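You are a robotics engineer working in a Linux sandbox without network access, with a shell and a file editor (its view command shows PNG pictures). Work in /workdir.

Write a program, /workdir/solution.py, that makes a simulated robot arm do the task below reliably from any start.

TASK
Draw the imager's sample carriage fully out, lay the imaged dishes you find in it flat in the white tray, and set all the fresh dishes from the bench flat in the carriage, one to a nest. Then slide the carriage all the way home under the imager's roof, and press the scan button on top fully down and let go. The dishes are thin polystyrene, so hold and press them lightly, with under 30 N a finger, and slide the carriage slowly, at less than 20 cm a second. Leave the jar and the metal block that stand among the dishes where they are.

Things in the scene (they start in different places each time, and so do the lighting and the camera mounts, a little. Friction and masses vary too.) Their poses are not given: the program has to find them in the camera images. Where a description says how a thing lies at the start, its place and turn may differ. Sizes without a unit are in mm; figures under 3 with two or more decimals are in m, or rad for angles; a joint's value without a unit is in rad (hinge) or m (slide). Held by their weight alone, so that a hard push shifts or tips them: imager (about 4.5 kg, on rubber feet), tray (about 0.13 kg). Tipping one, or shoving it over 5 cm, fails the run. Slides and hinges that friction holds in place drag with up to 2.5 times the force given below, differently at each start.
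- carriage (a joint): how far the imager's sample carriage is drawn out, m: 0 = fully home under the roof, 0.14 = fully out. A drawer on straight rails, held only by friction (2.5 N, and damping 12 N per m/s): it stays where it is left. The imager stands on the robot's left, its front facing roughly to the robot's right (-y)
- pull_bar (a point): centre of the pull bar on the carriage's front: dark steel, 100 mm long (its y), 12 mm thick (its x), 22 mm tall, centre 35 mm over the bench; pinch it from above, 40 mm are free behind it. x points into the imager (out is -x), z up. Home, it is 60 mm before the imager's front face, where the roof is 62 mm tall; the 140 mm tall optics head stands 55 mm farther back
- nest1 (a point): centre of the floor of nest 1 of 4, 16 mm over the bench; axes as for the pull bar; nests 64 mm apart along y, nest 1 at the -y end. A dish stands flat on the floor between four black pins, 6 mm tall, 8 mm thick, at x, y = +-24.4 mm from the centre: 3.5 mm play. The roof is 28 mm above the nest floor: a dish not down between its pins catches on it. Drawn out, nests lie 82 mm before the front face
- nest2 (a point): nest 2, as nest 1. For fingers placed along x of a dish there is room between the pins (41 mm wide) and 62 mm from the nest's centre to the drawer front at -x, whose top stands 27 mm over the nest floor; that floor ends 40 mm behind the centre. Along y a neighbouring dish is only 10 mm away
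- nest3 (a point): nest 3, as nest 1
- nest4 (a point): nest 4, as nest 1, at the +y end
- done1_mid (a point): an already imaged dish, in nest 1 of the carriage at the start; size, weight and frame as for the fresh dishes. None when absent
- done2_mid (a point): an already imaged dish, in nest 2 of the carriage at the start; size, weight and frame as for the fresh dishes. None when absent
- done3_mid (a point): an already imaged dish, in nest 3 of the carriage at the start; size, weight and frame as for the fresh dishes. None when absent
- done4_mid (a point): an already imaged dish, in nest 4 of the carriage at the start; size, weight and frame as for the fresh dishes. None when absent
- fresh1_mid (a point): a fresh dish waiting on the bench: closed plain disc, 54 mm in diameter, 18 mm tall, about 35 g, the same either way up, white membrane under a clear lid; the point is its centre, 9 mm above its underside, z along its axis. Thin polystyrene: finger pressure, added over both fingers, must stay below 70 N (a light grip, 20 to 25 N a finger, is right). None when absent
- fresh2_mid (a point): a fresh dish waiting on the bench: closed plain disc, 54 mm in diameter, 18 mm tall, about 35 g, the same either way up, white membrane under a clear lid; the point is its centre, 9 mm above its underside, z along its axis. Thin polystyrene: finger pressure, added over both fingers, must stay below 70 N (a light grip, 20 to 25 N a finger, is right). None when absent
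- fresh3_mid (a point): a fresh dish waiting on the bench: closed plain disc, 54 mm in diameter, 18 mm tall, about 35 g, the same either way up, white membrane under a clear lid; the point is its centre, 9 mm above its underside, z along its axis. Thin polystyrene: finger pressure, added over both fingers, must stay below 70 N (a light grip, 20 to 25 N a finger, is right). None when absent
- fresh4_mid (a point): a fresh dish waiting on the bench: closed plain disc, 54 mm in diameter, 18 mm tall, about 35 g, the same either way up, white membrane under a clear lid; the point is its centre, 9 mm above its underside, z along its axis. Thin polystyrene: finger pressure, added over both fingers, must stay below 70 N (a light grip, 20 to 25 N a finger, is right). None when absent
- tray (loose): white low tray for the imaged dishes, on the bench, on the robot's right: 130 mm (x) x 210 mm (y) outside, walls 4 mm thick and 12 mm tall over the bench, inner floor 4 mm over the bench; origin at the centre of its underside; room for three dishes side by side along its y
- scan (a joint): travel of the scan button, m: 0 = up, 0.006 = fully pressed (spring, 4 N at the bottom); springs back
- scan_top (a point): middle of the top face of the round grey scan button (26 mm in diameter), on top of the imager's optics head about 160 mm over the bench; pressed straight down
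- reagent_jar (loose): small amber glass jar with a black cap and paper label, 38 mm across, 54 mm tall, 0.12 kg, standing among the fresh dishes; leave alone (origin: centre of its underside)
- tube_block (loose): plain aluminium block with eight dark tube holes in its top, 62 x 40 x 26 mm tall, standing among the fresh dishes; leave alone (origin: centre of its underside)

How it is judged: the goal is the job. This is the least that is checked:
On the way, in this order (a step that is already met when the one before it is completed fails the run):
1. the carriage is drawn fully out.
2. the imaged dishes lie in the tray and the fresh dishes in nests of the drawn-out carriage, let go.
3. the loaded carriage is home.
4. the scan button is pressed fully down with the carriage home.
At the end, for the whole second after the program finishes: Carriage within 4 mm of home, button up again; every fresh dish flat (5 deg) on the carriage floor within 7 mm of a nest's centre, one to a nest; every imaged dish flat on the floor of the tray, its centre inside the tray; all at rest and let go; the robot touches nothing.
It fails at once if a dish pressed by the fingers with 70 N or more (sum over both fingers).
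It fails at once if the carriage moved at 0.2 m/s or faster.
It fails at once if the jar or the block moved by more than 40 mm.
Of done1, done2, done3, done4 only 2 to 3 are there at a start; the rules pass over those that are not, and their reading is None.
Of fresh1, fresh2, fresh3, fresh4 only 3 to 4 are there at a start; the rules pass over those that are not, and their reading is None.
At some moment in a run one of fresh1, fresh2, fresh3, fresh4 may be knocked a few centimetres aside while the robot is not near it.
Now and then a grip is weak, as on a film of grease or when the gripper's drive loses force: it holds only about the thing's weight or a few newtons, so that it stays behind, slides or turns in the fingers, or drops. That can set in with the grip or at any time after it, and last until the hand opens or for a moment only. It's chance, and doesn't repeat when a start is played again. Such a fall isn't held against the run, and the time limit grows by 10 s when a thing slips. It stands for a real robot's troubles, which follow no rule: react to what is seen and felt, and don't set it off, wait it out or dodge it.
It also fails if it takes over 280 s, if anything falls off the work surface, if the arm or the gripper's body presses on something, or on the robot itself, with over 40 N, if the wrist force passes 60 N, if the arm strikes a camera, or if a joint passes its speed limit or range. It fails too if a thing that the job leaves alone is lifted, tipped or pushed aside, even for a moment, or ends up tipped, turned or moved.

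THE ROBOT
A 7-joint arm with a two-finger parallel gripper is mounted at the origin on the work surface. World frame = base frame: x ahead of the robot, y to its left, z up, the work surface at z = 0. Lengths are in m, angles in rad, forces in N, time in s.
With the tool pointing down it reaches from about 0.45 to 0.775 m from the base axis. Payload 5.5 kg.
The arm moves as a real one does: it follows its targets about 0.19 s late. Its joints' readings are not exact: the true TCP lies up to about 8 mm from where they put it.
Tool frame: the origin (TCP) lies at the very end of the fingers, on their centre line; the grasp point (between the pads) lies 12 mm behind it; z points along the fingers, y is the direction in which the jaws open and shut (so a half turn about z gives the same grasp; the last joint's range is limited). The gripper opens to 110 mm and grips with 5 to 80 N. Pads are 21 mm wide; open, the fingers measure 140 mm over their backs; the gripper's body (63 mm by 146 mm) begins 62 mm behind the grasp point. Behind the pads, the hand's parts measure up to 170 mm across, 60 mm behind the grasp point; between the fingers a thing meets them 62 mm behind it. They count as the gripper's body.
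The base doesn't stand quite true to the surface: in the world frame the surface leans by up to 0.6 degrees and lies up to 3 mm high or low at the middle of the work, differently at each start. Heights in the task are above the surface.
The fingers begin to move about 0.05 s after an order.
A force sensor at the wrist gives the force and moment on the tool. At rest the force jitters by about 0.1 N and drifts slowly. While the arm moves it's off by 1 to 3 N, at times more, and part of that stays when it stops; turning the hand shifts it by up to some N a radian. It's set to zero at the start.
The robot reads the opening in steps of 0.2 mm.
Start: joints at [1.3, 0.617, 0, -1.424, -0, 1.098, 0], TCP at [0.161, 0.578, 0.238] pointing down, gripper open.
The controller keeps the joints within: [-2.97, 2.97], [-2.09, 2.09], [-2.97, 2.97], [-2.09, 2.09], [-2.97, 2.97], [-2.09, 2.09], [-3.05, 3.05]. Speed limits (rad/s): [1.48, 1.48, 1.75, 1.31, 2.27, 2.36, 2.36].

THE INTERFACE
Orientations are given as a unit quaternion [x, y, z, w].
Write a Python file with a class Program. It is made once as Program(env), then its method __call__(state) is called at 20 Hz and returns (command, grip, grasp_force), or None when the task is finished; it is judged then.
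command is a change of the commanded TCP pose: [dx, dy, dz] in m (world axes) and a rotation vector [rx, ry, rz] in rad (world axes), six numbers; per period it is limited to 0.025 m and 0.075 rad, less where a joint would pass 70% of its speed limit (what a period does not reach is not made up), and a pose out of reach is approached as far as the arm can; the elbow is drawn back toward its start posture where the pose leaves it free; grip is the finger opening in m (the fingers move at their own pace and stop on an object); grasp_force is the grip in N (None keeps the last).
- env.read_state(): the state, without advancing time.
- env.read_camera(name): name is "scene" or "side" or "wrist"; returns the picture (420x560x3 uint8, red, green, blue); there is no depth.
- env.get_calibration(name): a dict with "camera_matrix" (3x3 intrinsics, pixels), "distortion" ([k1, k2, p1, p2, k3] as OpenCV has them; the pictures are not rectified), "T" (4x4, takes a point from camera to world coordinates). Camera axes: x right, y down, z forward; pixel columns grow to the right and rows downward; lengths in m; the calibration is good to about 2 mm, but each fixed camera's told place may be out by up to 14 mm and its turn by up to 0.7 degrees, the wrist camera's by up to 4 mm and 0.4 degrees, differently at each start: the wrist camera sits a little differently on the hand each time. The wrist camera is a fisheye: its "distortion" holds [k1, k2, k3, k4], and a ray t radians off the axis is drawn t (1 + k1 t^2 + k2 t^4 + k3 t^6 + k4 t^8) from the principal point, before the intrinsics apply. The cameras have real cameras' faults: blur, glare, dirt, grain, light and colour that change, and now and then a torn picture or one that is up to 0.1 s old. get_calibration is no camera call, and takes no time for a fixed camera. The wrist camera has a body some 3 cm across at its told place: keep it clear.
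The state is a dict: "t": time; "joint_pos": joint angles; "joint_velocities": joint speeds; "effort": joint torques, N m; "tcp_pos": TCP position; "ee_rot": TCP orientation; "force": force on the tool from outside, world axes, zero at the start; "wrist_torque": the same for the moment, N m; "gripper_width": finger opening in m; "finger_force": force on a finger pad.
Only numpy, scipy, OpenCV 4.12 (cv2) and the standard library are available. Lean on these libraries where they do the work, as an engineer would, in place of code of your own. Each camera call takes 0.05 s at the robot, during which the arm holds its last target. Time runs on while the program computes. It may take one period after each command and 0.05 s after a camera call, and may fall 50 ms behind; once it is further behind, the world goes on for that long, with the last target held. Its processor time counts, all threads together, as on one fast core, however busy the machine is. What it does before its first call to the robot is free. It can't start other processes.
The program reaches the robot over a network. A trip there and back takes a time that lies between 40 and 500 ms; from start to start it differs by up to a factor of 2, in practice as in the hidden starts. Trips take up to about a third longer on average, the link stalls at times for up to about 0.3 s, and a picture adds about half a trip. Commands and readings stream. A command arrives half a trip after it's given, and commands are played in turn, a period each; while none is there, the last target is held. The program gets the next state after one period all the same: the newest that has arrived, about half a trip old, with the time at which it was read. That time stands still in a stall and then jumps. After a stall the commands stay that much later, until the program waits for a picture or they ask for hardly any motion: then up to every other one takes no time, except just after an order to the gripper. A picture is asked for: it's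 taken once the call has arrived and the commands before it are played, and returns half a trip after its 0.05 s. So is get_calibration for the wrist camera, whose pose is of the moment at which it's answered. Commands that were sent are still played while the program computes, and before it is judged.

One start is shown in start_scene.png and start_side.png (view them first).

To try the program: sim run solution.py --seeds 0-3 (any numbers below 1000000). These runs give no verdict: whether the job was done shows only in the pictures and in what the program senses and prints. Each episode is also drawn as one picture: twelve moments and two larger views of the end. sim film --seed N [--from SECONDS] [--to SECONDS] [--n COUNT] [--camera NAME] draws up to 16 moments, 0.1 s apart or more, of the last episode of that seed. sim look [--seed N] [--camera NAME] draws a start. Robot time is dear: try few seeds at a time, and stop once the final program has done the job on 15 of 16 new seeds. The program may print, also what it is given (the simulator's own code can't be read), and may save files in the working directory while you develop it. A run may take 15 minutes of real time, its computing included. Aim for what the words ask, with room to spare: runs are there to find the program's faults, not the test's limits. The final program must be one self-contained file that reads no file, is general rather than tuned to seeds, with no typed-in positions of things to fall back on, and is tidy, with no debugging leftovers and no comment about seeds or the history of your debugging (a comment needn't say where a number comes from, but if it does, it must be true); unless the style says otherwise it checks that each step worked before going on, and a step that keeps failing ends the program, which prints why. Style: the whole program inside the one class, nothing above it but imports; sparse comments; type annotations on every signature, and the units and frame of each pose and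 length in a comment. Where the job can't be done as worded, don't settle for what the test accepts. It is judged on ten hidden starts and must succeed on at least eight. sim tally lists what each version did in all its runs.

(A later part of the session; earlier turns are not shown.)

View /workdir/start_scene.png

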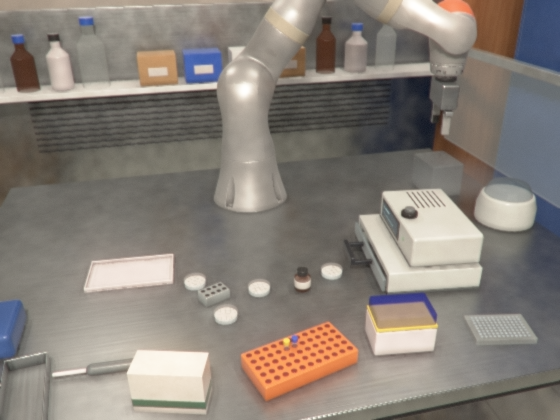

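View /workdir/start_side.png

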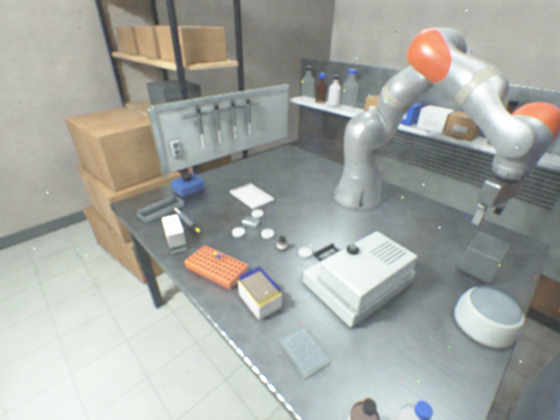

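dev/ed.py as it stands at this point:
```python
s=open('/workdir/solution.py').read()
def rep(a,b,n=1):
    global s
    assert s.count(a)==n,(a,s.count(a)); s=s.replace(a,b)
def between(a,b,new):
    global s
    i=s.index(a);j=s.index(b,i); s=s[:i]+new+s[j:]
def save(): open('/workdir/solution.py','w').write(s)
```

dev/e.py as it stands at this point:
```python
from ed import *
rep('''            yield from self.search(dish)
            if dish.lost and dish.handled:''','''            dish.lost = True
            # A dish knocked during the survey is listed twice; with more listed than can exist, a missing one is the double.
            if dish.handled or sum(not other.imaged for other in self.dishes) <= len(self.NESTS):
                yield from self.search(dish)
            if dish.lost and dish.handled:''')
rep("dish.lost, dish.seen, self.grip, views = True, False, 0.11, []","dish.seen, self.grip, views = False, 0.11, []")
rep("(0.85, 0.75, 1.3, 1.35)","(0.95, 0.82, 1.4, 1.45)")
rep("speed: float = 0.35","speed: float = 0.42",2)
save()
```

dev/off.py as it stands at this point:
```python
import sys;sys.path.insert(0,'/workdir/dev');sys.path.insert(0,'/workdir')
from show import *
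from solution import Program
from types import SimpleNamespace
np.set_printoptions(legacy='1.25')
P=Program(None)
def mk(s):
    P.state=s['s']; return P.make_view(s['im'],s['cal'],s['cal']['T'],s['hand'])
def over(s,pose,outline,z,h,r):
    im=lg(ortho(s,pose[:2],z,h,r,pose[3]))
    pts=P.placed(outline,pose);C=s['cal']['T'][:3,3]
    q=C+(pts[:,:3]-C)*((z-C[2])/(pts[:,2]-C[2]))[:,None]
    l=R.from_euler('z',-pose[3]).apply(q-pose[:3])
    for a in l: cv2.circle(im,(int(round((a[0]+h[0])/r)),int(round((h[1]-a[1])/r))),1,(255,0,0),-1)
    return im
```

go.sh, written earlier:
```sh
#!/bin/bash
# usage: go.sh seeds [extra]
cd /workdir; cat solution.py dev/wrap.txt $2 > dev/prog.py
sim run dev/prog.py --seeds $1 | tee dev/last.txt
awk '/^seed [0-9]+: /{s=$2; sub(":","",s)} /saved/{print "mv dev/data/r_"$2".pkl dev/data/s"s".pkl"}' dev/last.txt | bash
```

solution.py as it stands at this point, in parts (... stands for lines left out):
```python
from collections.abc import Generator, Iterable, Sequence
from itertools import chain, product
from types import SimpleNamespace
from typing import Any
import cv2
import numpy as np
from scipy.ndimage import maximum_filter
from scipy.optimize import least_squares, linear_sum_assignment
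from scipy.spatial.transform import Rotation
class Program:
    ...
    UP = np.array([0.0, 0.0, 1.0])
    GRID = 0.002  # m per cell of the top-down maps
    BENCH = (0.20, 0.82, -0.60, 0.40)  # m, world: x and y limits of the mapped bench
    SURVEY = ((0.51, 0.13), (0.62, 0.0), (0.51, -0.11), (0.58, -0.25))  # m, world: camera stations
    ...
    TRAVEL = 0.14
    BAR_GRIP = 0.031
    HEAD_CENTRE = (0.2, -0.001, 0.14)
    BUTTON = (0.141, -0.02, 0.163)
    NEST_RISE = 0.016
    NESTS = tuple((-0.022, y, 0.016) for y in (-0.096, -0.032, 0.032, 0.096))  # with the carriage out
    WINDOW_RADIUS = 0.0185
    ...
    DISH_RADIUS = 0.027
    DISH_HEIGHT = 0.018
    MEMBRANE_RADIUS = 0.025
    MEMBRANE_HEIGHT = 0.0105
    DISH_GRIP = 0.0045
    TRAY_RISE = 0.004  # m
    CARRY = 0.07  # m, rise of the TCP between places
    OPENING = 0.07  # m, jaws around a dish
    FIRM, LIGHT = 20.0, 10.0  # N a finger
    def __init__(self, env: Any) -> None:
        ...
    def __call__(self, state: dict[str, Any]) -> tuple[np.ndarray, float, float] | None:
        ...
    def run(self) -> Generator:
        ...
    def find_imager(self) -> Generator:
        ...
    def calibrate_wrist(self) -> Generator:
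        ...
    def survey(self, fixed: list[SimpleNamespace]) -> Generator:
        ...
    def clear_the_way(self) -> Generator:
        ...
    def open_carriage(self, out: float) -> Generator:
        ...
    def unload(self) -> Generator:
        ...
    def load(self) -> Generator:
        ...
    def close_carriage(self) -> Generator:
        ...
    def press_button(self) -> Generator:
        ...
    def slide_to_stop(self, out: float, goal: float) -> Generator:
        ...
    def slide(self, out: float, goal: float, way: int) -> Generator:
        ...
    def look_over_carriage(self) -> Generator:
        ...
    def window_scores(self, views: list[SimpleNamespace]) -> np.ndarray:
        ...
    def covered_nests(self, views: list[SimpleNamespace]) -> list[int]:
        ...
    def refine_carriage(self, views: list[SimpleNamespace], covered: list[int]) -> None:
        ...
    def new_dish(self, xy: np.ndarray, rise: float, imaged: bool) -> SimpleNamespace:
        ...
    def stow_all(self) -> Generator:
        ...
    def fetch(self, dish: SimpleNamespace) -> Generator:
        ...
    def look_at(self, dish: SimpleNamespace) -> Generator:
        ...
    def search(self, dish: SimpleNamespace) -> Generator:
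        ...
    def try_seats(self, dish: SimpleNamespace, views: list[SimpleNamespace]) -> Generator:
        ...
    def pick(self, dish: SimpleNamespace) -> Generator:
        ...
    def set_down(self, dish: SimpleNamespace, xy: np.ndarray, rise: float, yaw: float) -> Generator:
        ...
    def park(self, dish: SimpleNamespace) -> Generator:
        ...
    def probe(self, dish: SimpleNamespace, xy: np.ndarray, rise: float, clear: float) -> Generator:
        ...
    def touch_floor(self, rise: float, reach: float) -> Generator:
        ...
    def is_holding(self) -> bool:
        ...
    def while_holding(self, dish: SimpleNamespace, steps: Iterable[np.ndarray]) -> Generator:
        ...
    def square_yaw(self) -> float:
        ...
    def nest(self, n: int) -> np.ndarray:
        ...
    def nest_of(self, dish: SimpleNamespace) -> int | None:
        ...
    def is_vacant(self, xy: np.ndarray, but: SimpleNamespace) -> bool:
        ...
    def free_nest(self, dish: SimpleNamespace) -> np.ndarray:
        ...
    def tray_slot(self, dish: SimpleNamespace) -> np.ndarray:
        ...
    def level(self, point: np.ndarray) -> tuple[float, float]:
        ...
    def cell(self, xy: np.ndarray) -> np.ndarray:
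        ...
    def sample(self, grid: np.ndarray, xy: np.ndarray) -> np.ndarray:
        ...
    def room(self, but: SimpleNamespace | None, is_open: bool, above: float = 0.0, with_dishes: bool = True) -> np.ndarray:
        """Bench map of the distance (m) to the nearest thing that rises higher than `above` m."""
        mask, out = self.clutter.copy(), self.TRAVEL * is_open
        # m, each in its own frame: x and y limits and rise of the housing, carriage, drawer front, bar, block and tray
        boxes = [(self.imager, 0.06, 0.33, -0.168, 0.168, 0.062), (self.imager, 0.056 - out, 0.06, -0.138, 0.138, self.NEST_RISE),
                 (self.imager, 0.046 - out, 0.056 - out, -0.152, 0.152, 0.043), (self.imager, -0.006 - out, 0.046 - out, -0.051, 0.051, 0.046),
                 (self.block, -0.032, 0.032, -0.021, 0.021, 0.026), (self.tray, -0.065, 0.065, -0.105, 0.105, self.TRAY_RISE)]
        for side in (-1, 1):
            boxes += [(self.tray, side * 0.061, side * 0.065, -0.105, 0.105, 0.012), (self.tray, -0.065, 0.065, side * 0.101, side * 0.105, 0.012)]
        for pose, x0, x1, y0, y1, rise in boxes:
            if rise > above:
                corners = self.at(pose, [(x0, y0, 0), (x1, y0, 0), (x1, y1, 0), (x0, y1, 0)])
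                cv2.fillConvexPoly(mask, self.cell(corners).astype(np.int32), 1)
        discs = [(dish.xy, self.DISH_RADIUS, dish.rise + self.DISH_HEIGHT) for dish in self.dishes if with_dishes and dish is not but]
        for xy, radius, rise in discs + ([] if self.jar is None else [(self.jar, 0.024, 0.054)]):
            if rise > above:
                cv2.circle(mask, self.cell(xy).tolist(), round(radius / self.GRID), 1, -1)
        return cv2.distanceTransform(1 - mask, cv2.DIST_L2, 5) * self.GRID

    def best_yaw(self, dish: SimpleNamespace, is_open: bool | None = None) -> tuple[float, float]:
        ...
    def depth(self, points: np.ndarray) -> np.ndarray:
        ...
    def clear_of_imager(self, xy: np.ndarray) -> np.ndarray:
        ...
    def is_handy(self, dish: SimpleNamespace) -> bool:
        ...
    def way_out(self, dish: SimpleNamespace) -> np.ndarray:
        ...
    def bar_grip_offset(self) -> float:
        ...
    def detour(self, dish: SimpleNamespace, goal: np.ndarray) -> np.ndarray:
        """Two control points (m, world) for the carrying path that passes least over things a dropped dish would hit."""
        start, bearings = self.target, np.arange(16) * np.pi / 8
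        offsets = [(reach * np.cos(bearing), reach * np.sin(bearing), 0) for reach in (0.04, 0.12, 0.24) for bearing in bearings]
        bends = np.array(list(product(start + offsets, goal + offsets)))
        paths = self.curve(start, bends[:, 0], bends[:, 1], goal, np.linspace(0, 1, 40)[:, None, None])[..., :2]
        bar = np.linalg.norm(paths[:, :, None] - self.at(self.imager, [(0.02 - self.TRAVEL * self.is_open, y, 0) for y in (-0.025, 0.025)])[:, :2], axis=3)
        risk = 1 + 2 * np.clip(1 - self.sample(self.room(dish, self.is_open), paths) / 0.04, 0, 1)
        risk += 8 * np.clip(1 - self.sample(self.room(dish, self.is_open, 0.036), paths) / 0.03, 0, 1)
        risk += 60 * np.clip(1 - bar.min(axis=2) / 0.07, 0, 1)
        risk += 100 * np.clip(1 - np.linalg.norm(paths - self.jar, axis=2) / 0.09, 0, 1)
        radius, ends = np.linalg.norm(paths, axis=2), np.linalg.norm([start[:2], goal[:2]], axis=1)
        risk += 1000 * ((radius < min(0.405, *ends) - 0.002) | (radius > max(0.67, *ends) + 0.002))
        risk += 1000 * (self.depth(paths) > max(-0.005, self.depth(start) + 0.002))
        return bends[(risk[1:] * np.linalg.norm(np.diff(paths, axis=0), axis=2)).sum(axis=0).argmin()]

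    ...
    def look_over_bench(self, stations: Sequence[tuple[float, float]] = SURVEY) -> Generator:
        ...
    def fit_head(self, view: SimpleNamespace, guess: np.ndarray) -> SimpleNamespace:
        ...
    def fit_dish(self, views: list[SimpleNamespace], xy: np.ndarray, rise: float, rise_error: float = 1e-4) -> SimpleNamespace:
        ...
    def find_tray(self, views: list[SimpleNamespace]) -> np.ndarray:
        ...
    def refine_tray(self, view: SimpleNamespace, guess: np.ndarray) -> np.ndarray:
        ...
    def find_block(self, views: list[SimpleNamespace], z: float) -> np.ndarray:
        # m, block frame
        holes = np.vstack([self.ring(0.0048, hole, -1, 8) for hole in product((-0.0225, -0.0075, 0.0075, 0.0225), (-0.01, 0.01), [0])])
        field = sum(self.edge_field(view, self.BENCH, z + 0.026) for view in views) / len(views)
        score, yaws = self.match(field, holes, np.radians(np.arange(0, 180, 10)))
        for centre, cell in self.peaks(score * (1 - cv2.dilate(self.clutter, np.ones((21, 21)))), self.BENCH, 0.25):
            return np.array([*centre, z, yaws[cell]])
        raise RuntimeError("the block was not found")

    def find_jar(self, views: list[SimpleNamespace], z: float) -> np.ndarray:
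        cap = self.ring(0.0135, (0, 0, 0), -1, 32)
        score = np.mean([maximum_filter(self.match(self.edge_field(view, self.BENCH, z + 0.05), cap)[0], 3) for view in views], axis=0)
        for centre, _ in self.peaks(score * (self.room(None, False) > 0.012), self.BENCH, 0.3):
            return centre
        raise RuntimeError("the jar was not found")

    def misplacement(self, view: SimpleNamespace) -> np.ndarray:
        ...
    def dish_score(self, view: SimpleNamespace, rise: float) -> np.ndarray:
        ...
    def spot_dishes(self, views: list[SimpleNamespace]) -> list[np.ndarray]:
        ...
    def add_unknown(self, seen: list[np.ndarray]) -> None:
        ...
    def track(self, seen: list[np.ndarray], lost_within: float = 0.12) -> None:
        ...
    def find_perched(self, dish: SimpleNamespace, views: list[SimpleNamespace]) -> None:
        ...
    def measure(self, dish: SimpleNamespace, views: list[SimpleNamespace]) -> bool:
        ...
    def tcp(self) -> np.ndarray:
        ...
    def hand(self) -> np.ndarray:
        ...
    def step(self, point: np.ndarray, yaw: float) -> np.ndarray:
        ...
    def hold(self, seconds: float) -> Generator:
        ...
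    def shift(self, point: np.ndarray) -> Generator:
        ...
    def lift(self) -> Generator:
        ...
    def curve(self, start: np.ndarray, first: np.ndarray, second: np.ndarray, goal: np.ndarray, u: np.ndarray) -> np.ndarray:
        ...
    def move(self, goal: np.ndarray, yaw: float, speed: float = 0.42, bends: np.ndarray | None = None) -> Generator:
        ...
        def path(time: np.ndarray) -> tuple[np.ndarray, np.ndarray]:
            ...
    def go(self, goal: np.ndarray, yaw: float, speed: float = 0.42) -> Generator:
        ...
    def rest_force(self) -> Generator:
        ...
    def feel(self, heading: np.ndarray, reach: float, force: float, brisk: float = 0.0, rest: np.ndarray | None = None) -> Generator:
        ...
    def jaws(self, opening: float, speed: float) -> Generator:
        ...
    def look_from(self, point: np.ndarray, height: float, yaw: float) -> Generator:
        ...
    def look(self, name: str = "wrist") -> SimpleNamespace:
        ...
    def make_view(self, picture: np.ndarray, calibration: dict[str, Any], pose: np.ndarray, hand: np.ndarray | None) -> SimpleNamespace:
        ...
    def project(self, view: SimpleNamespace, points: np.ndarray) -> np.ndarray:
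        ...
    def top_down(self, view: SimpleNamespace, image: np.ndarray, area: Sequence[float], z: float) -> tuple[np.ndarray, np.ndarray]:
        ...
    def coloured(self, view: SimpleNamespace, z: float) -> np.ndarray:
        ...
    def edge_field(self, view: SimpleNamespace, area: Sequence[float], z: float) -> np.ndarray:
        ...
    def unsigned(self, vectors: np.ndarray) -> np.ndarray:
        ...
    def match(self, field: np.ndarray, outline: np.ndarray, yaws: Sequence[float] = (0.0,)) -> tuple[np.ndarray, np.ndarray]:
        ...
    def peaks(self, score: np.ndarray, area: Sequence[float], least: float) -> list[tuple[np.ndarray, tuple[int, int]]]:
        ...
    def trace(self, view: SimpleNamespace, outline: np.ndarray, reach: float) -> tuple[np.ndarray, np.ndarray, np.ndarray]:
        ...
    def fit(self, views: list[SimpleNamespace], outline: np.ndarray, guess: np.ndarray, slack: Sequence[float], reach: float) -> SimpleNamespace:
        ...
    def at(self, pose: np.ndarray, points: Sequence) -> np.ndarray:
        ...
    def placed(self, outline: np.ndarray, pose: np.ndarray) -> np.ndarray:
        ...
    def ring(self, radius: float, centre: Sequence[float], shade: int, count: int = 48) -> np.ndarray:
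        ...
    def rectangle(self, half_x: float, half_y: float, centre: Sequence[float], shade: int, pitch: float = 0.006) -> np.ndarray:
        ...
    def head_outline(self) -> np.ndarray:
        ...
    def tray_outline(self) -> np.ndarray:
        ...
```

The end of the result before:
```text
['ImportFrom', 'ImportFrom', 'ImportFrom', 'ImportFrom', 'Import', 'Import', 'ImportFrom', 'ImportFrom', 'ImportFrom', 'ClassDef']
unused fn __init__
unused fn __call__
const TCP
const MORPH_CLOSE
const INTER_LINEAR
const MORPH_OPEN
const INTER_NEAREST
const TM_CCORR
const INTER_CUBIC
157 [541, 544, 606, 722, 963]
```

```bash
cd /workdir && awk 'length>130{print NR": "$0}' solution.py
```

```text
98:             score, yaws = self.match(self.edge_field(view, area, self.HEAD_CENTRE[2]), centred, np.radians(np.arange(50, 131, 2.5)))
411:         if not (yield from self.while_holding(dish, chain(self.move(over, yaw, 0.3, self.detour(dish, over)), self.go(over, yaw)))):
541:                  (self.imager, 0.046 - out, 0.056 - out, -0.152, 0.152, 0.043), (self.imager, -0.006 - out, 0.046 - out, -0.051, 0.051, 0.046),
544:             boxes += [(self.tray, side * 0.061, side * 0.065, -0.105, 0.105, 0.012), (self.tray, -0.065, 0.065, side * 0.101, side * 0.105, 0.012)]
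549:         discs = [(dish.xy, self.DISH_RADIUS, dish.rise + self.DISH_HEIGHT) for dish in self.dishes if with_dishes and dish is not but]
606:         bar = np.linalg.norm(paths[:, :, None] - self.at(self.imager, [(0.02 - self.TRAVEL * self.is_open, y, 0) for y in (-0.025, 0.025)])[:, :2], axis=3)
652:         holes = np.vstack([self.ring(0.0048, hole, -1, 8) for hole in product((-0.0225, -0.0075, 0.0075, 0.0225), (-0.01, 0.01), [0])])
661:         score = np.mean([maximum_filter(self.match(self.edge_field(view, self.BENCH, z + 0.05), cap)[0], 3) for view in views], axis=0)
722:             known = any(other is not dish and not other.lost and np.linalg.norm(other.xy - xy) < 0.012 and rise < other.rise + 0.01 for other in self.dishes)
772:         yield from self.move(np.append(self.target[:2], max(self.target[2], self.level(self.target)[0] + self.CARRY)), self.yaw, 0.15)
789:         elbow = 2 * np.arccos(np.clip(np.linalg.norm(points + (0, 0, 0.284 - 0.36), axis=1) / 0.82, 0, 1))  # the arm is 0.82 m long
820:     def feel(self, heading: np.ndarray, reach: float, force: float, brisk: float = 0.0, rest: np.ndarray | None = None) -> Generator:
865:     def make_view(self, picture: np.ndarray, calibration: dict[str, Any], pose: np.ndarray, hand: np.ndarray | None) -> SimpleNamespace:
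896:     def top_down(self, view: SimpleNamespace, image: np.ndarray, area: Sequence[float], z: float) -> tuple[np.ndarray, np.ndarray]:
963:     def fit(self, views: list[SimpleNamespace], outline: np.ndarray, guess: np.ndarray, slack: Sequence[float], reach: float) -> SimpleNamespace:
```

```bash
cd /workdir && cat > dev/e.py <<'E'
from ed import *
rep('''            score, yaws = self.match(self.edge_field(view, area, self.HEAD_CENTRE[2]), centred, np.radians(np.arange(50, 131, 2.5)))
''','''            field = self.edge_field(view, area, self.HEAD_CENTRE[2])
            score, yaws = self.match(field, centred, np.radians(np.arange(50, 131, 2.5)))
''')
rep('''        if not (yield from self.while_holding(dish, chain(self.move(over, yaw, 0.3, self.detour(dish, over)), self.go(over, yaw)))):
''','''        steps = chain(self.move(over, yaw, 0.3, self.detour(dish, over)), self.go(over, yaw))
        if not (yield from self.while_holding(dish, steps)):
''')
between("        boxes = [(self.imager, 0.06, 0.33","        for pose, x0, x1, y0, y1, rise in boxes",'''        boxes = [(self.imager, 0.06, 0.33, -0.168, 0.168, 0.062),
                 (self.imager, 0.056 - out, 0.06, -0.138, 0.138, self.NEST_RISE),
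                 (self.imager, 0.046 - out, 0.056 - out, -0.152, 0.152, 0.043),
                 (self.imager, -0.006 - out, 0.046 - out, -0.051, 0.051, 0.046),
                 (self.block, -0.032, 0.032, -0.021, 0.021, 0.026),
                 (self.tray, -0.065, 0.065, -0.105, 0.105, self.TRAY_RISE)]
        for side in (-1, 1):
            boxes += [(self.tray, side * 0.061, side * 0.065, -0.105, 0.105, 0.012),
                      (self.tray, -0.065, 0.065, side * 0.101, side * 0.105, 0.012)]
''')
rep('''        discs = [(dish.xy, self.DISH_RADIUS, dish.rise + self.DISH_HEIGHT) for dish in self.dishes if with_dishes and dish is not but]
''','''        discs = [(dish.xy, self.DISH_RADIUS, dish.rise + self.DISH_HEIGHT)
                 for dish in self.dishes if with_dishes and dish is not but]
''')
rep('''        bar = np.linalg.norm(paths[:, :, None] - self.at(self.imager, [(0.02 - self.TRAVEL * self.is_open, y, 0) for y in (-0.025, 0.025)])[:, :2], axis=3)
''','''        handle = self.at(self.imager, [(0.02 - self.TRAVEL * self.is_open, y, 0) for y in (-0.025, 0.025)])[:, :2]
''')
rep("np.clip(1 - bar.min(axis=2) / 0.07, 0, 1)","np.clip(1 - np.linalg.norm(paths[:, :, None] - handle, axis=3).min(axis=2) / 0.07, 0, 1)")
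rep('''        # m, block frame
        holes = np.vstack([self.ring(0.0048, hole, -1, 8) for hole in product((-0.0225, -0.0075, 0.0075, 0.0225), (-0.01, 0.01), [0])])
''','''        centres = product((-0.0225, -0.0075, 0.0075, 0.0225), (-0.01, 0.01), [0])  # m, block frame
        holes = np.vstack([self.ring(0.0048, centre, -1, 8) for centre in centres])
''')
rep('''        cap = self.ring(0.0135, (0, 0, 0), -1, 32)
        score = np.mean([maximum_filter(self.match(self.edge_field(view, self.BENCH, z + 0.05), cap)[0], 3) for view in views], axis=0)
''','''        cap = self.ring(0.0135, (0, 0, 0), -1, 32)  # m, jar frame
        fields = [self.edge_field(view, self.BENCH, z + 0.05) for view in views]
        score = np.mean([maximum_filter(self.match(field, cap)[0], 3) for field in fields], axis=0)
''')
rep('''            known = any(other is not dish and not other.lost and np.linalg.norm(other.xy - xy) < 0.012 and rise < other.rise + 0.01 for other in self.dishes)
''','''            known = any(np.linalg.norm(other.xy - xy) < 0.012 and rise < other.rise + 0.01
                        for other in self.dishes if other is not dish and not other.lost)
''')
rep('''        yield from self.move(np.append(self.target[:2], max(self.target[2], self.level(self.target)[0] + self.CARRY)), self.yaw, 0.15)
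''','''        z = max(self.target[2], self.level(self.target)[0] + self.CARRY)
        yield from self.move(np.append(self.target[:2], z), self.yaw, 0.15)
''')
rep('''        elbow = 2 * np.arccos(np.clip(np.linalg.norm(points + (0, 0, 0.284 - 0.36), axis=1) / 0.82, 0, 1))  # the arm is 0.82 m long
''','''        stretch = np.linalg.norm(points + (0, 0, 0.284 - 0.36), axis=1) / 0.82  # shoulder to wrist, of at most 0.82 m
        elbow = 2 * np.arccos(np.clip(stretch, 0, 1))
''')
rep("force: float, brisk: float = 0.0, rest: np.ndarray | None = None) -> Generator:","force: float, brisk: float = 0.0,\n             rest: np.ndarray | None = None) -> Generator:")
rep("pose: np.ndarray, hand: np.ndarray | None) -> SimpleNamespace:","pose: np.ndarray,\n                  hand: np.ndarray | None) -> SimpleNamespace:")
rep("image: np.ndarray, area: Sequence[float], z: float) -> tuple","image: np.ndarray, area: Sequence[float],\n                 z: float) -> tuple")
rep("slack: Sequence[float], reach: float) -> SimpleNamespace:","slack: Sequence[float],\n            reach: float) -> SimpleNamespace:")
save()
E
cd dev && python3 e.py && cd .. && python3 dev/t23.py 11 && dev/go.sh 7,8,9 > /dev/null; grep -v -E "fit measure|feel .* hit|fit_head" dev/last.txt | cut -c1-330
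```

```text
11 {'fb': '83@147', 'fj': '26@133', 'db': '92@149', 'dj': '5@133'}
seed 7: ran (206.72 s, 2.61 s of it while the program computed)
  peaks (forces smoothed over 0.04 s; joint_speed as a share of its limit): {'wrist_N': 15.86, 'joint_speed': 0.63}
  printed:
    saved 58357
      15.4 tray [ 0.566  -0.324   0.0082 -0.2618] [ 0.5674 -0.3227  0.0022 -0.2825]
      15.4 imager [0.4837 0.2596 0.0094 1.4527] block [ 0.5    -0.118   0.0082  1.7453] jar [ 0.57  -0.068] {'scene': array([ 0.006, -0.016,  0.   ]), 'side': array([-0.01 , -0.014,  0.   ])} ['F(658.0 -68.0 r0.0 flat)', 'F(588.0 -146.0 r0.0 flat)', 'F(530.0 -2.0 r0.0 flat)', 'F(408.0 -150.0 r0.0 flat)']
      28.7 slide (0.14074287852604075, True) drag 6.7
      31.5 covered [0, 1, 3]
      31.5 fit refine_carriage d [ 0.8  0.9 -5.3 -0. ] sup 0.95 1.00
      31.5 pick I(388.2 250.8 r16.0 flat seen) [-0.118  0.01 ]
      63.5 set_down [ 0.5852 -0.2612] True I(585.5 -258.5 r4.0 flat seen)
      63.5 pick I(513.6 234.1 r16.0 flat) [-0.118  0.01 ]
      82.9 set_down [ 0.5495 -0.3841] True I(549.0 -385.1 r4.0 flat seen)
      82.9 pick I(577.2 226.6 r16.0 flat) [-0.118  0.01 ]
    The grip feels weak; gripping again.
      101.8 set_down [ 0.5674 -0.3227] True I(567.4 -322.0 r4.0 flat seen)
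      105.7 covered []
      105.7 fit refine_carriage d [-0.   0.1 -1.2  0.3] sup 0.78 0.89
      107.4 pick F(528.7 -2.8 r0.0 flat seen) [-0.267  0.023]
      120.9 set_down [0.5772 0.2267] True F(577.0 226.9 r16.0 flat seen)
      122.6 pick F(658.1 -69.6 r0.0 flat seen) [-0.105  0.032]
      136.0 set_down [0.5136 0.2342] True F(513.9 233.8 r16.0 flat seen)
      137.8 pick F(589.1 -145.6 r0.0 flat seen) [-0.504  0.02 ]
      151.7 set_down [0.45   0.2417] True F(449.9 241.3 r16.0 flat seen)
      153.7 search F(408.0 -150.0 r0.0 flat lost)
    A dish is not where it should be; looking for it.
      158.1 searched F(355.9 -177.8 r0.0 flat seen)
      158.1 pick F(355.9 -177.8 r0.0 flat seen) [-0.114  0.108]
    A dish did not land as expected; checking it.
      183.6 set_down [0.3865 0.2492] True F(386.1 249.2 r16.0 flat seen)
      185.8 covered [0, 1, 2, 3]
      195.6 slide (0.00025562329012091483, True) drag 6.7
    Done: dishes swapped, carriage home, scan button pressed.
seed 8: ran (206.21 s, 2.52 s of it while the program computed)
  peaks (forces smoothed over 0.04 s; joint_speed as a share of its limit): {'wrist_N': 16.43, 'joint_speed': 0.62}
  printed:
    saved 63624
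      17.0 tray [ 0.534  -0.268   0.0027 -0.1571] [ 0.5345 -0.2689  0.0056 -0.1476]
      17.0 imager [0.4784 0.3196 0.0031 1.6698] block [ 0.67   -0.192   0.0027  1.9199] jar [ 0.55  -0.054] {'scene': array([-0.032,  0.   ,  0.   ]), 'side': array([0., 0., 0.])} ['F(634.0 -94.0 r0.0 flat)', 'F(478.0 38.0 r0.0 flat)', 'F(428.0 -174.0 r0.0 flat)']
      32.0 slide (0.14165919296378573, True) drag 6.8
      34.8 covered [0, 1, 2]
      34.8 fit refine_carriage d [ 3.5  2.1  4.2 -0. ] sup 0.92 0.61
      34.8 pick I(579.8 307.6 r16.0 flat) [0.099 0.01 ]
    A dish did not land as expected; checking it.
      71.0 set_down [ 0.5439 -0.2056] True I(544.6 -205.2 r4.0 flat seen)
      71.0 pick I(516.1 301.3 r16.0 flat) [0.099 0.01 ]
    A dish did not land as expected; checking it.
      96.1 set_down [ 0.5251 -0.3322] True I(525.7 -331.4 r4.0 flat seen)
      96.1 pick I(452.6 293.6 r16.0 flat seen) [0.099 0.01 ]
      117.2 set_down [ 0.5345 -0.2689] True I(535.2 -269.5 r4.0 flat seen)
      121.4 covered []
      121.4 fit refine_carriage d [-1.6 -0.4  0.7  2.2] sup 0.87 0.88
      124.8 pick F(483.6 112.4 r0.0 flat seen) [-0.732  0.02 ]
      139.0 set_down [0.5782 0.3074] True F(578.8 308.5 r16.0 flat seen)
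      141.1 pick F(634.0 -93.4 r0.0 flat seen) [0.116 0.022]
      155.2 set_down [0.5146 0.301 ] True F(515.0 302.3 r16.0 flat seen)
      157.7 pick F(426.2 -172.0 r0.0 flat seen) [0.14  0.032]
      175.2 set_down [0.4509 0.2945] True F(451.2 295.3 r16.0 flat seen)
      184.1 covered [0, 1, 2]
      194.2 slide (0.0007135489981478221, True) drag 6.8
    Done: dishes swapped, carriage home, scan button pressed.
seed 9: ran (224.98 s, 3.46 s of it while the program computed)
  peaks (forces smoothed over 0.04 s; joint_speed as a share of its limit): {'wrist_N': 13.87, 'joint_speed': 0.61}
  printed:
    saved 70410
      16.2 tray [ 0.514  -0.384   0.002   0.2618] [ 0.5143 -0.3842  0.0038  0.2784]
      16.2 imager [0.4995 0.3081 0.0024 1.672 ] block [ 0.51   -0.15    0.002   1.7453] jar [0.564 0.046] {'scene': array([ 0.004, -0.012,  0.   ]), 'side': array([-0.016, -0.03 ,  0.   ])} ['F(656.0 16.0 r0.0 flat)', 'F(538.0 -46.0 r0.0 flat)', 'F(660.0 -152.0 r0.0 flat)', 'F(438.0 -222.0 r0.0 flat)']
      30.9 slide (0.14194356933745325, True) drag 4.2
      33.5 covered [0, 2, 3]
      33.5 fit refine_carriage d [0.2 0.6 0.6 0. ] sup 0.88 1.00
      33.5 pick I(596.6 295.6 r16.0 flat seen) [0.101 0.01 ]
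      61.7 set_down [ 0.4967 -0.3226] True I(496.8 -321.5 r4.0 flat seen)
      61.7 pick I(469.6 279.3 r16.0 flat seen) [0.101 0.01 ]
      84.3 set_down [ 0.5319 -0.4457] True I(531.9 -445.4 r4.0 flat seen)
      84.3 pick I(406.8 273.6 r16.0 flat seen) [0.101 0.01 ]
    The dish is not in the fingers.
      90.0 set_down [ 0.5143 -0.3842] False I(406.8 273.5 r16.0 flat seen lost)
      90.0 search I(406.8 273.5 r16.0 flat seen lost)
    A dish is not where it should be; looking for it.
      93.5 fit find_perched d [0.4 1.1 2.3 0. ] sup 0.59 1.00
      102.6 searched I(406.4 273.1 r16.0 flat seen)
      102.6 pick I(406.4 273.1 r16.0 flat seen) [0.101 0.01 ]
      117.8 set_down [ 0.5143 -0.3842] True I(514.4 -383.4 r4.0 flat seen)
      122.1 covered []
      122.1 fit refine_carriage d [ 0.4  0.2  1.6 -0.2] sup 0.81 0.88
      124.0 search F(656.0 16.0 r0.0 flat lost)
    A dish is not where it should be; looking for it.
      128.7 searched F(603.2 62.5 r0.0 flat seen)
      128.7 pick F(603.2 62.5 r0.0 flat seen) [0.365 0.02 ]
    A dish did not land as expected; checking it.
      150.9 set_down [0.598  0.2949] True F(598.4 294.8 r16.0 flat seen)
      153.1 pick F(537.6 -45.0 r0.0 flat seen) [0.178 0.02 ]
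      166.7 set_down [0.5344 0.2884] True F(534.5 288.3 r16.0 flat seen)
      168.9 pick F(658.2 -151.6 r0.0 flat seen) [0.123 0.034]
      186.2 set_down [0.4707 0.2819] True F(470.7 281.9 r16.0 flat)
      188.8 pick F(439.1 -223.6 r0.0 flat seen) [0.053 0.02 ]
      201.8 set_down [0.407  0.2755] True F(407.0 275.5 r16.0 flat)
      204.0 covered [0, 1, 2, 3]
      213.8 slide (3.0155578846195956e-05, True) drag 4.2
    Done: dishes swapped, carriage home, scan button pressed.
seed 7 drawn, picture: /workdir/pics/film_30_7.png
seed 8 drawn, picture: /workdir/pics/film_30_8.png
seed 9 drawn, picture: /workdir/pics/film_30_9.png
3 run
```

```bash
cd /workdir && grep -B6 -A3 "did not land" dev/last.txt | cut -c1-200
```

View /workdir/pics/film_30_8.png

```text
      158.1 fit measure d [-0.1  0.2  0.  -0. ] sup 0.92 1.00
      158.1 searched F(355.9 -177.8 r0.0 flat seen)
      158.1 pick F(355.9 -177.8 r0.0 flat seen) [-0.114  0.108]
      163.6 feel 3.5s hit moved 6.8 rise -0.7 doubt 1.3
      174.7 feel 5.5s hit moved 21.7 rise 16.4 doubt 0.5
      176.7 fit measure d [-0.4 -0.   0.  -0. ] sup 0.79 1.00
    A dish did not land as expected; checking it.
      182.8 feel 5.2s hit moved 10.3 rise 33.7 doubt 0.5
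      183.6 set_down [0.3865 0.2492] True F(386.1 249.2 r16.0 flat seen)
      185.8 covered [0, 1, 2, 3]
--
      34.8 fit measure d [ 0.2 -1.3 -0.   0. ] sup 0.67 1.00
      34.8 pick I(579.8 307.6 r16.0 flat) [0.099 0.01 ]
      44.3 feel 6.7s hit moved 12.7 rise 14.4 doubt 3.6
      60.0 feel 9.2s hit moved 27.3 rise 5.9 doubt 4.1
      61.5 feel 0.6s hit moved 0.4 rise 5.9 doubt 4.1
      63.1 fit measure d [ 0.7  0.5 -0.  -0. ] sup 0.77 1.00
    A dish did not land as expected; checking it.
      70.1 feel 5.5s hit moved 10.4 rise 22.0 doubt 0.7
      71.0 set_down [ 0.5439 -0.2056] True I(544.6 -205.2 r4.0 flat seen)
      71.0 pick I(516.1 301.3 r16.0 flat) [0.099 0.01 ]
      85.6 feel 3.7s hit moved 14.4 rise 12.4 doubt 0.9
      87.7 fit measure d [ 0.6  0.8 -0.  -0. ] sup 0.83 1.00
    A dish did not land as expected; checking it.
      95.2 feel 6.1s hit moved 10.6 rise 22.1 doubt 0.9
      96.1 set_down [ 0.5251 -0.3322] True I(525.7 -331.4 r4.0 flat seen)
      96.1 pick I(452.6 293.6 r16.0 flat seen) [0.099 0.01 ]
--
    A dish is not where it should be; looking for it.
      128.7 fit measure d [ 1.2  0.5  0.  -0. ] sup 0.90 1.00
      128.7 searched F(603.2 62.5 r0.0 flat seen)
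      128.7 pick F(603.2 62.5 r0.0 flat seen) [0.365 0.02 ]
      141.9 feel 6.2s hit moved 22.4 rise 15.9 doubt 0.6
      143.9 fit measure d [ 0.3 -0.   0.   0. ] sup 0.65 1.00
    A dish did not land as expected; checking it.
      150.1 feel 5.3s hit moved 10.5 rise 33.8 doubt 0.6
      150.9 set_down [0.598  0.2949] True F(598.4 294.8 r16.0 flat seen)
      153.1 fit measure d [-0.4 -1.   0.   0. ] sup 1.00 1.00
```

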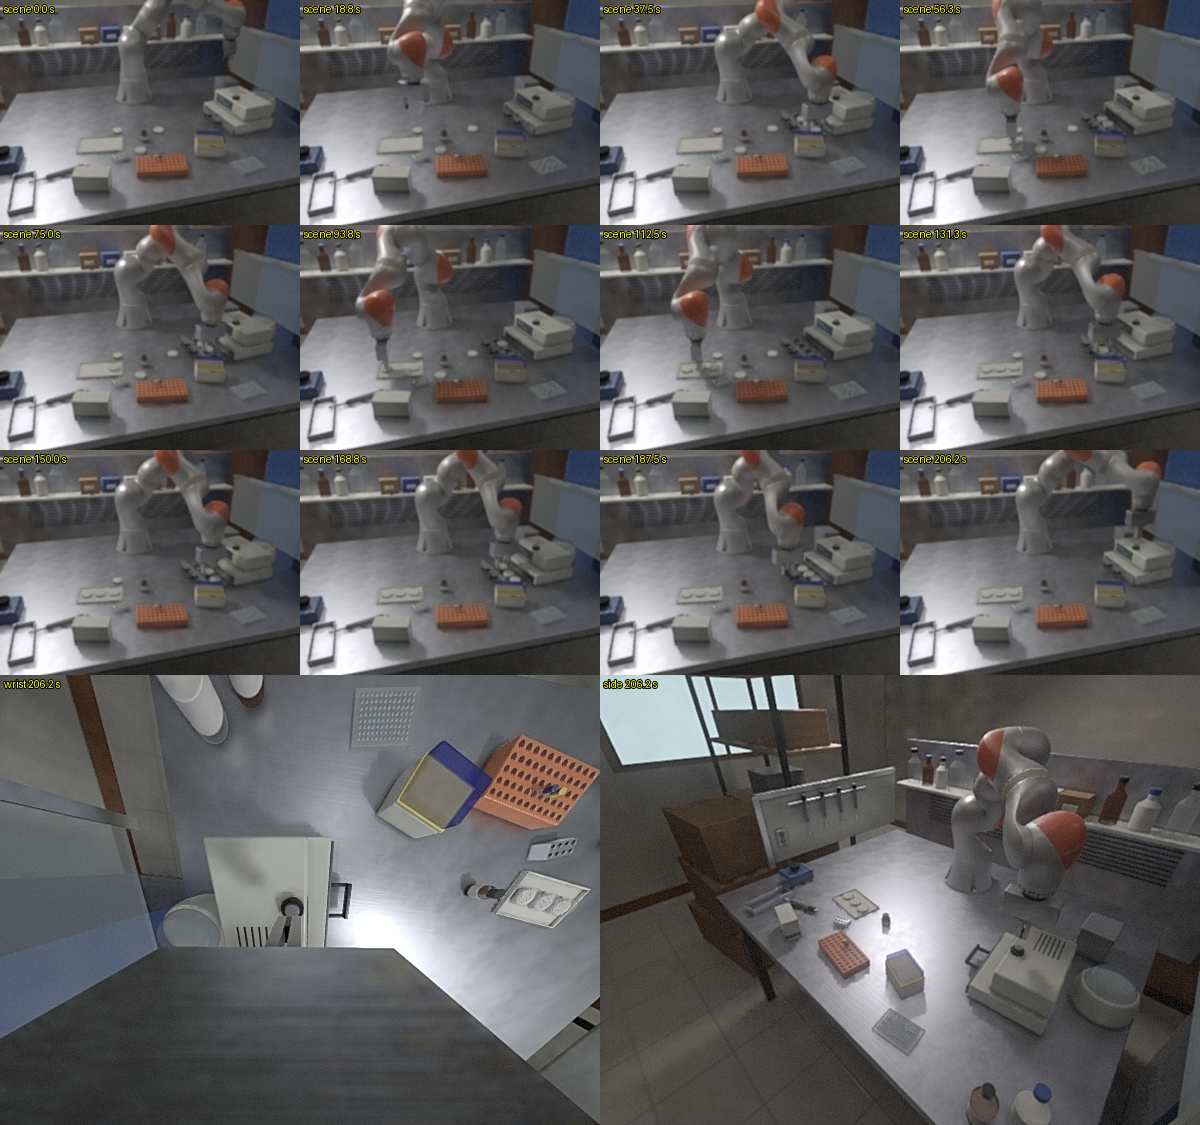

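```bash
cd /workdir && cat > dev/t25.py <<'E'
from off import *
for k,a,b in((8,74.5,86.5),(9,136,142.5),(7,171,175.5),(8,56,61)):
    sh,L=load(k); print('---',k)
    for r in L[(L[:,0]>a)&(L[:,0]<b)][::5]: print('%.2f tcp %s f %s w %.1f ff %.1f'%(r[0],(r[1:4]*1e3).round(1),r[7:10].round(1),r[13]*1e3,r[14]))
E
python3 dev/t25.py
```

```text
--- 8
74.54 tcp [516.  301.3  22.4] f [-0.1  0.6  0.1] w 70.1 ff 0.0
74.79 tcp [516.1 301.3  22.2] f [-0.1  0.6  0.2] w 61.2 ff 0.0
75.05 tcp [516.1 301.3  22.2] f [-0.2  0.6  0.5] w 53.3 ff 20.0
75.29 tcp [516.1 301.3  22.2] f [-0.2  0.7  0.8] w 53.3 ff 20.0
75.55 tcp [516.  301.2  24.9] f [ 0.1  0.8 -1.6] w 53.3 ff 20.0
75.80 tcp [516.2 301.3  46.1] f [ 0.1  0.9 -0.1] w 53.3 ff 20.0
76.05 tcp [516.2 301.4  67. ] f [-0.1  1.2  0.9] w 53.3 ff 20.0
76.30 tcp [512.1 302.8  71.3] f [ 0.3  0.5 -0.4] w 53.3 ff 20.0
76.55 tcp [499.6 307.1  71.7] f [ 0.5  0.8 -0.4] w 53.3 ff 20.0
76.79 tcp [480.9 311.2  71.7] f [ 0.3  1.3 -0.4] w 53.3 ff 20.0
77.04 tcp [458.3 311.1  71.7] f [ 0.3  2.  -0.2] w 53.3 ff 20.0
77.30 tcp [435.2 301.9  71.7] f [-0.   1.4 -0.3] w 53.3 ff 20.0
77.54 tcp [417.1 281.7  71.8] f [ 0.1  1.2 -0.3] w 53.3 ff 20.0
77.79 tcp [404.2 247.5  71.9] f [ 0.   1.4 -0.5] w 53.3 ff 20.0
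78.04 tcp [398.5 199.7  72. ] f [ 0.4  2.2 -0.9] w 53.3 ff 20.0
78.29 tcp [400.3 140.5  72.1] f [ 0.2  1.6 -0.7] w 53.3 ff 20.0
78.55 tcp [409.2  70.6  72.2] f [0.2 1.  0.1] w 53.3 ff 20.0
78.80 tcp [422.9  -1.   72.3] f [0.4 1.8 0.4] w 53.3 ff 20.0
79.05 tcp [440.1 -72.4  72.3] f [0.6 0.9 0.6] w 53.3 ff 20.0
79.30 tcp [ 458.8 -139.5   72.4] f [0.7 2.  0.7] w 53.3 ff 20.0
79.54 tcp [ 476.5 -197.    72.5] f [1.3 1.1 0. ] w 53.3 ff 20.0
79.79 tcp [ 493.  -246.5   72.5] f [0.9 1.  0.1] w 53.3 ff 20.0
80.05 tcp [ 507.1 -285.7   72.6] f [ 1.6  0.9 -0.1] w 53.3 ff 20.0
80.30 tcp [ 517.  -312.    72.6] f [ 1.2  0.8 -0. ] w 53.3 ff 20.0
80.55 tcp [ 523.  -327.1   72.6] f [ 1.3  1.3 -0.5] w 53.3 ff 20.0
80.80 tcp [ 524.8 -331.8   72.6] f [ 1.   1.3 -0.4] w 53.3 ff 20.0
81.04 tcp [ 525.  -332.2   72.6] f [ 1.1  1.4 -0.2] w 53.5 ff 10.0
81.30 tcp [ 525.2 -332.3   63.7] f [0.7 0.9 0.6] w 53.5 ff 10.0
81.54 tcp [ 525.  -332.3   40.3] f [ 0.8  0.8 -1.1] w 53.5 ff 10.0
81.80 tcp [ 525.  -332.2   30.2] f [ 0.9  1.3 -0.8] w 53.5 ff 10.0
82.05 tcp [ 525.  -332.2   29.4] f [ 0.7  1.1 -0.4] w 53.5 ff 10.0
82.30 tcp [ 525.  -332.2   29.3] f [ 0.6  1.4 -0.4] w 53.5 ff 10.0
82.55 tcp [ 525.  -332.2   28.3] f [ 0.8  1.3 -0.5] w 53.5 ff 10.0
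82.80 tcp [ 525.  -332.2   27.2] f [ 0.8  1.3 -0.2] w 53.5 ff 10.0
83.05 tcp [ 525.  -332.2   26.1] f [ 1.   1.3 -0.2] w 53.5 ff 10.0
83.30 tcp [ 525.  -332.2   25. ] f [ 0.9  1.2 -0.2] w 53.5 ff 10.0
83.54 tcp [ 525.  -332.2   23.9] f [ 1.   1.5 -0.1] w 53.5 ff 10.0
83.79 tcp [ 525.  -332.2   22.9] f [ 0.6  1.4 -0.3] w 53.5 ff 10.0
84.04 tcp [ 525.  -332.2   21.8] f [ 0.7  1.6 -0.3] w 53.5 ff 10.0
84.30 tcp [ 525.  -332.2   20.6] f [ 1.1  1.3 -0.2] w 53.5 ff 10.0
84.54 tcp [ 525.  -332.2   19.6] f [ 0.9  1.6 -0.2] w 53.5 ff 10.0
84.80 tcp [ 525.  -332.2   18.4] f [ 0.9  1.5 -0.2] w 53.5 ff 10.0
85.05 tcp [ 525.  -332.2   17.3] f [ 1.1  1.4 -0.2] w 53.5 ff 10.0
85.29 tcp [ 525.  -332.2   16.3] f [ 1.2  1.2 -0.2] w 53.5 ff 10.0
85.55 tcp [ 525.  -332.2   15.1] f [0.7 1.2 0.1] w 53.5 ff 10.0
85.79 tcp [ 525.2 -332.3   14.5] f [-1.3  2.5 13.1] w 53.5 ff 10.0
86.04 tcp [ 525.  -332.2   15.1] f [ 0.8  1.3 -0.3] w 53.5 ff 10.0
86.30 tcp [ 525.  -332.2   15.4] f [ 1.   1.3 -0.2] w 59.6 ff 0.0
--- 9
136.03 tcp [598.  294.8  38.3] f [-0.7 -0.2 -0.7] w 53.5 ff 10.0
136.28 tcp [598.  294.9  37.9] f [-0.7 -0.3 -0.4] w 53.5 ff 10.0
136.53 tcp [598.  294.8  36.8] f [-0.7 -0.3 -0.9] w 53.5 ff 10.0
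136.78 tcp [598.  294.8  35.7] f [-0.4 -0.4 -0.7] w 53.5 ff 10.0
137.03 tcp [598.  294.8  34.6] f [-0.4 -0.5 -0.8] w 53.7 ff 6.4
137.27 tcp [598.  294.8  33.5] f [-0.4 -0.4 -0.5] w 53.7 ff 6.4
137.53 tcp [598.  294.8  32.3] f [-0.5 -0.3 -0.5] w 53.7 ff 6.4
137.78 tcp [598.  294.8  31. ] f [-0.6 -0.2 -0.4] w 53.7 ff 6.4
138.02 tcp [598.  294.8  29.7] f [-0.7 -0.3 -0.4] w 53.7 ff 6.4
138.28 tcp [598.  294.8  28.4] f [-0.6 -0.1 -0.5] w 53.7 ff 6.4
138.53 tcp [598.  294.8  27.1] f [-0.7 -0.5 -0.7] w 53.7 ff 6.4
138.77 tcp [598.  294.8  25.9] f [-0.7 -0.2 -0.7] w 53.7 ff 6.4
139.03 tcp [598.  294.8  24.6] f [-0.3 -0.1 -0.6] w 53.7 ff 6.4
139.28 tcp [598.  294.8  23.3] f [-0.5 -0.4 -0.5] w 53.7 ff 6.4
139.53 tcp [598.  294.8  22. ] f [-0.5 -0.4 -0.6] w 53.7 ff 6.4
139.78 tcp [598.  294.8  20.7] f [-0.6 -0.5 -0.6] w 53.7 ff 6.4
140.03 tcp [598.  294.8  19.6] f [-0.3 -0.8  0.5] w 53.7 ff 6.4
140.28 tcp [598.  294.8  19.2] f [-0.4 -0.8  0.5] w 53.7 ff 6.4
140.52 tcp [598.  294.8  18.7] f [-0.3 -0.9  0.4] w 53.7 ff 6.4
140.78 tcp [598.  294.8  18.2] f [-0.6 -1.   0.3] w 53.7 ff 6.4
141.03 tcp [598.  294.8  17.7] f [-0.3 -1.1  0.2] w 53.7 ff 6.4
141.28 tcp [598.  294.8  17.2] f [-0.5 -0.9  0.1] w 53.7 ff 6.4
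141.53 tcp [598.  294.8  16.7] f [-0.5 -0.9  0.2] w 53.7 ff 6.4
141.77 tcp [598.  294.8  16.2] f [-0.6 -0.8  0.4] w 53.7 ff 6.4
142.03 tcp [598.1 294.9  15.8] f [-0.7 -0.4  5.8] w 53.8 ff 7.0
142.28 tcp [598.  294.8  16.1] f [-0.5 -0.3 -0.5] w 53.7 ff 6.3
--- 7
171.03 tcp [386.4 249.2  34.6] f [-0.1 -0.5 -0.3] w 53.8 ff 4.0
171.28 tcp [386.4 249.3  33.2] f [-0.2 -0.6 -0.6] w 53.8 ff 4.0
171.53 tcp [386.4 249.3  31.9] f [-0.1 -0.4 -0.2] w 53.8 ff 4.0
171.78 tcp [386.4 249.2  30.6] f [-0.1 -0.4 -0.4] w 53.8 ff 4.0
172.03 tcp [386.4 249.2  29.2] f [ 0.  -0.7 -0.6] w 53.8 ff 4.0
172.27 tcp [386.4 249.3  27.9] f [-0.3 -0.5 -0.3] w 53.8 ff 4.0
172.53 tcp [386.4 249.2  26.6] f [-0.1 -0.6 -0.6] w 53.8 ff 4.0
172.78 tcp [386.4 249.3  25.2] f [-0.  -0.7 -0.2] w 53.8 ff 4.0
173.03 tcp [386.4 249.2  24.2] f [-0.1 -0.8  0.1] w 53.8 ff 4.0
173.28 tcp [386.4 249.2  23.7] f [-0.3 -0.9  0.3] w 53.8 ff 4.0
173.53 tcp [386.4 249.2  23.2] f [ 0.1 -0.8  0.4] w 53.8 ff 4.0
173.78 tcp [386.4 249.2  22.7] f [-0.  -0.6  0.1] w 53.8 ff 4.0
174.03 tcp [386.5 249.2  22.1] f [-0.1 -0.7  0.5] w 53.8 ff 4.0
174.27 tcp [386.5 249.3  21.6] f [-0.  -0.8  0.3] w 53.8 ff 4.0
174.53 tcp [386.5 249.3  21.1] f [-0.1 -0.7  0.3] w 53.8 ff 4.0
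174.78 tcp [386.6 249.3  20.6] f [-0.5 -0.8  7.5] w 53.8 ff 5.3
175.02 tcp [386.4 249.3  21. ] f [-0.1 -0.5 -0.4] w 53.8 ff 3.9
175.28 tcp [386.4 249.3  21.1] f [-0.1 -0.5 -0.5] w 58.5 ff 0.0
--- 8
56.02 tcp [ 543.9 -205.6   13.9] f [ 0.9  1.6 -0.2] w 53.8 ff 3.9
56.27 tcp [ 543.9 -205.6   13.4] f [ 0.8  1.2 -0.3] w 53.8 ff 3.9
56.38 tcp [ 543.9 -205.6   13.2] f [ 0.8  1.4 -0.1] w 53.8 ff 3.9
56.77 tcp [ 543.9 -205.6   12.6] f [ 1.   1.4 -0.3] w 53.8 ff 3.9
57.02 tcp [ 543.9 -205.6   12.4] f [ 1.   1.2 -0.3] w 53.8 ff 3.9
57.27 tcp [ 543.9 -205.6   12. ] f [ 1.   1.2 -0.5] w 53.8 ff 3.9
57.52 tcp [ 543.9 -205.6   11.5] f [ 1.   1.1 -0.5] w 53.8 ff 3.9
57.77 tcp [ 543.9 -205.6   11. ] f [ 0.8  1.1 -0.3] w 53.8 ff 3.9
58.02 tcp [ 543.9 -205.6   10.5] f [0.7 1.2 0.4] w 53.8 ff 3.9
58.27 tcp [ 543.9 -205.6   10. ] f [0.7 1.3 0.3] w 53.8 ff 3.9
58.52 tcp [ 543.8 -205.6    9.5] f [0.5 1.4 0.5] w 53.8 ff 3.9
58.77 tcp [ 543.9 -205.6    9. ] f [0.6 1.3 0.2] w 53.8 ff 3.9
59.02 tcp [ 543.9 -205.6    8.5] f [0.8 1.4 0.3] w 53.8 ff 3.9
59.27 tcp [ 543.8 -205.6    7.9] f [0.8 1.2 0.4] w 53.8 ff 3.9
59.52 tcp [ 543.8 -205.6    7.4] f [0.6 1.4 0.4] w 53.8 ff 3.9
59.77 tcp [ 543.9 -205.6    6.9] f [0.7 1.3 0.6] w 53.8 ff 3.9
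60.02 tcp [ 543.9 -205.6    6.4] f [0.7 1.3 2.8] w 53.8 ff 4.8
60.27 tcp [ 543.9 -205.7    6.5] f [0.8 1.2 0. ] w 53.8 ff 1.9
60.52 tcp [ 543.8 -205.6    6.8] f [ 0.9  1.2 -0.2] w 53.8 ff 3.9
60.77 tcp [ 543.8 -205.6    6.8] f [ 0.9  1.2 -0. ] w 62.1 ff 0.0
```

```bash
cd /workdir && cat > dev/t26.py <<'E'
from off import *
for k in (8,12):
    sh,L=load(k); print(k); print((np.array(sh[-1]['heights'])*1e3).round(1))
    # picks and releases
    w=L[:,13]; held=(abs(w-0.0535)<0.001)&(L[:,14]>0.5); d=np.diff(held.astype(int))
    P.heights=sh[-1]['heights']
    for i in np.flatnonzero(d): r=L[i]; print('  %.1f %s %s rise %.1f'%(r[0],'pick' if d[i]>0 else 'rel ',(r[1:4]*1e3).round(1),(r[3]-P.level(r[1:4])[0])*1e3))
E
python3 dev/t26.py
```

```text
8
[[ 458.9  514.2    3.1    3. ]
 [ 579.8  307.6    1.4    0.7]
 [ 543.9 -205.6    2.4    0.7]
 [ 452.6  293.6    1.2    0.7]
 [ 426.1 -172.     2.3    0.7]]
  45.1 pick [579.8 307.6  21.9] rise 20.5
  60.6 rel  [ 543.8 -205.6    6.8] rise 4.4
  74.9 pick [516.1 301.3  22.2] rise 20.8
  86.1 rel  [ 525.  -332.2   15.3] rise 12.7
  104.2 pick [452.6 293.6  21.7] rise 20.3
  115.5 rel  [ 534.4 -268.9   11.3] rise 8.8
  128.7 pick [483.6 112.4   6.2] rise 4.5
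  137.5 rel  [578.2 307.5  22. ] rise 20.5
  144.0 pick [633.9 -93.4   6.7] rise 4.5
  153.7 rel  [514.5 301.   22.2] rise 20.8
  163.3 pick [ 426.1 -172.     6.8] rise 4.5
  173.8 rel  [450.8 294.5  22.3] rise 20.9
12
[[ 521.2  478.4    4.9    3. ]
 [ 488.3   99.3    3.     0.7]
 [ 395.5  271.4    0.6    0.7]
 [ 497.1 -338.5    5.9    0.7]
 [ 707.1  -13.6    6.2    0.7]]
  32.2 pick [488.3  99.2   7.5] rise 4.5
  39.7 rel  [480.   70.    7.8] rise 4.7
  63.0 pick [395.5 271.4  21.1] rise 20.1
  76.4 rel  [ 497.1 -338.4   14.6] rise 8.8
  85.4 pick [461.3 261.2  22.2] rise 20.4
  96.3 rel  [ 523.3 -463.8   18.9] rise 12.1
  110.8 pick [522.6 255.3  22.7] rise 20.2
  123.4 rel  [ 510.1 -401.1   15.5] rise 9.2
  134.5 pick [479.7  69.7   7.5] rise 4.4
  143.2 rel  [587.  244.4  24.2] rise 20.9
  152.4 pick [707.1 -13.6  10.7] rise 4.6
  161.0 rel  [523.7 253.7  23.1] rise 20.6
  166.9 pick [514.3 -39.4   8.7] rise 4.5
  175.7 rel  [460.4 262.9  22.5] rise 20.8
  195.2 pick [ 449.3 -266.5    9.3] rise 4.5
  206.2 rel  [397.1 272.2  21.6] rise 20.6
```

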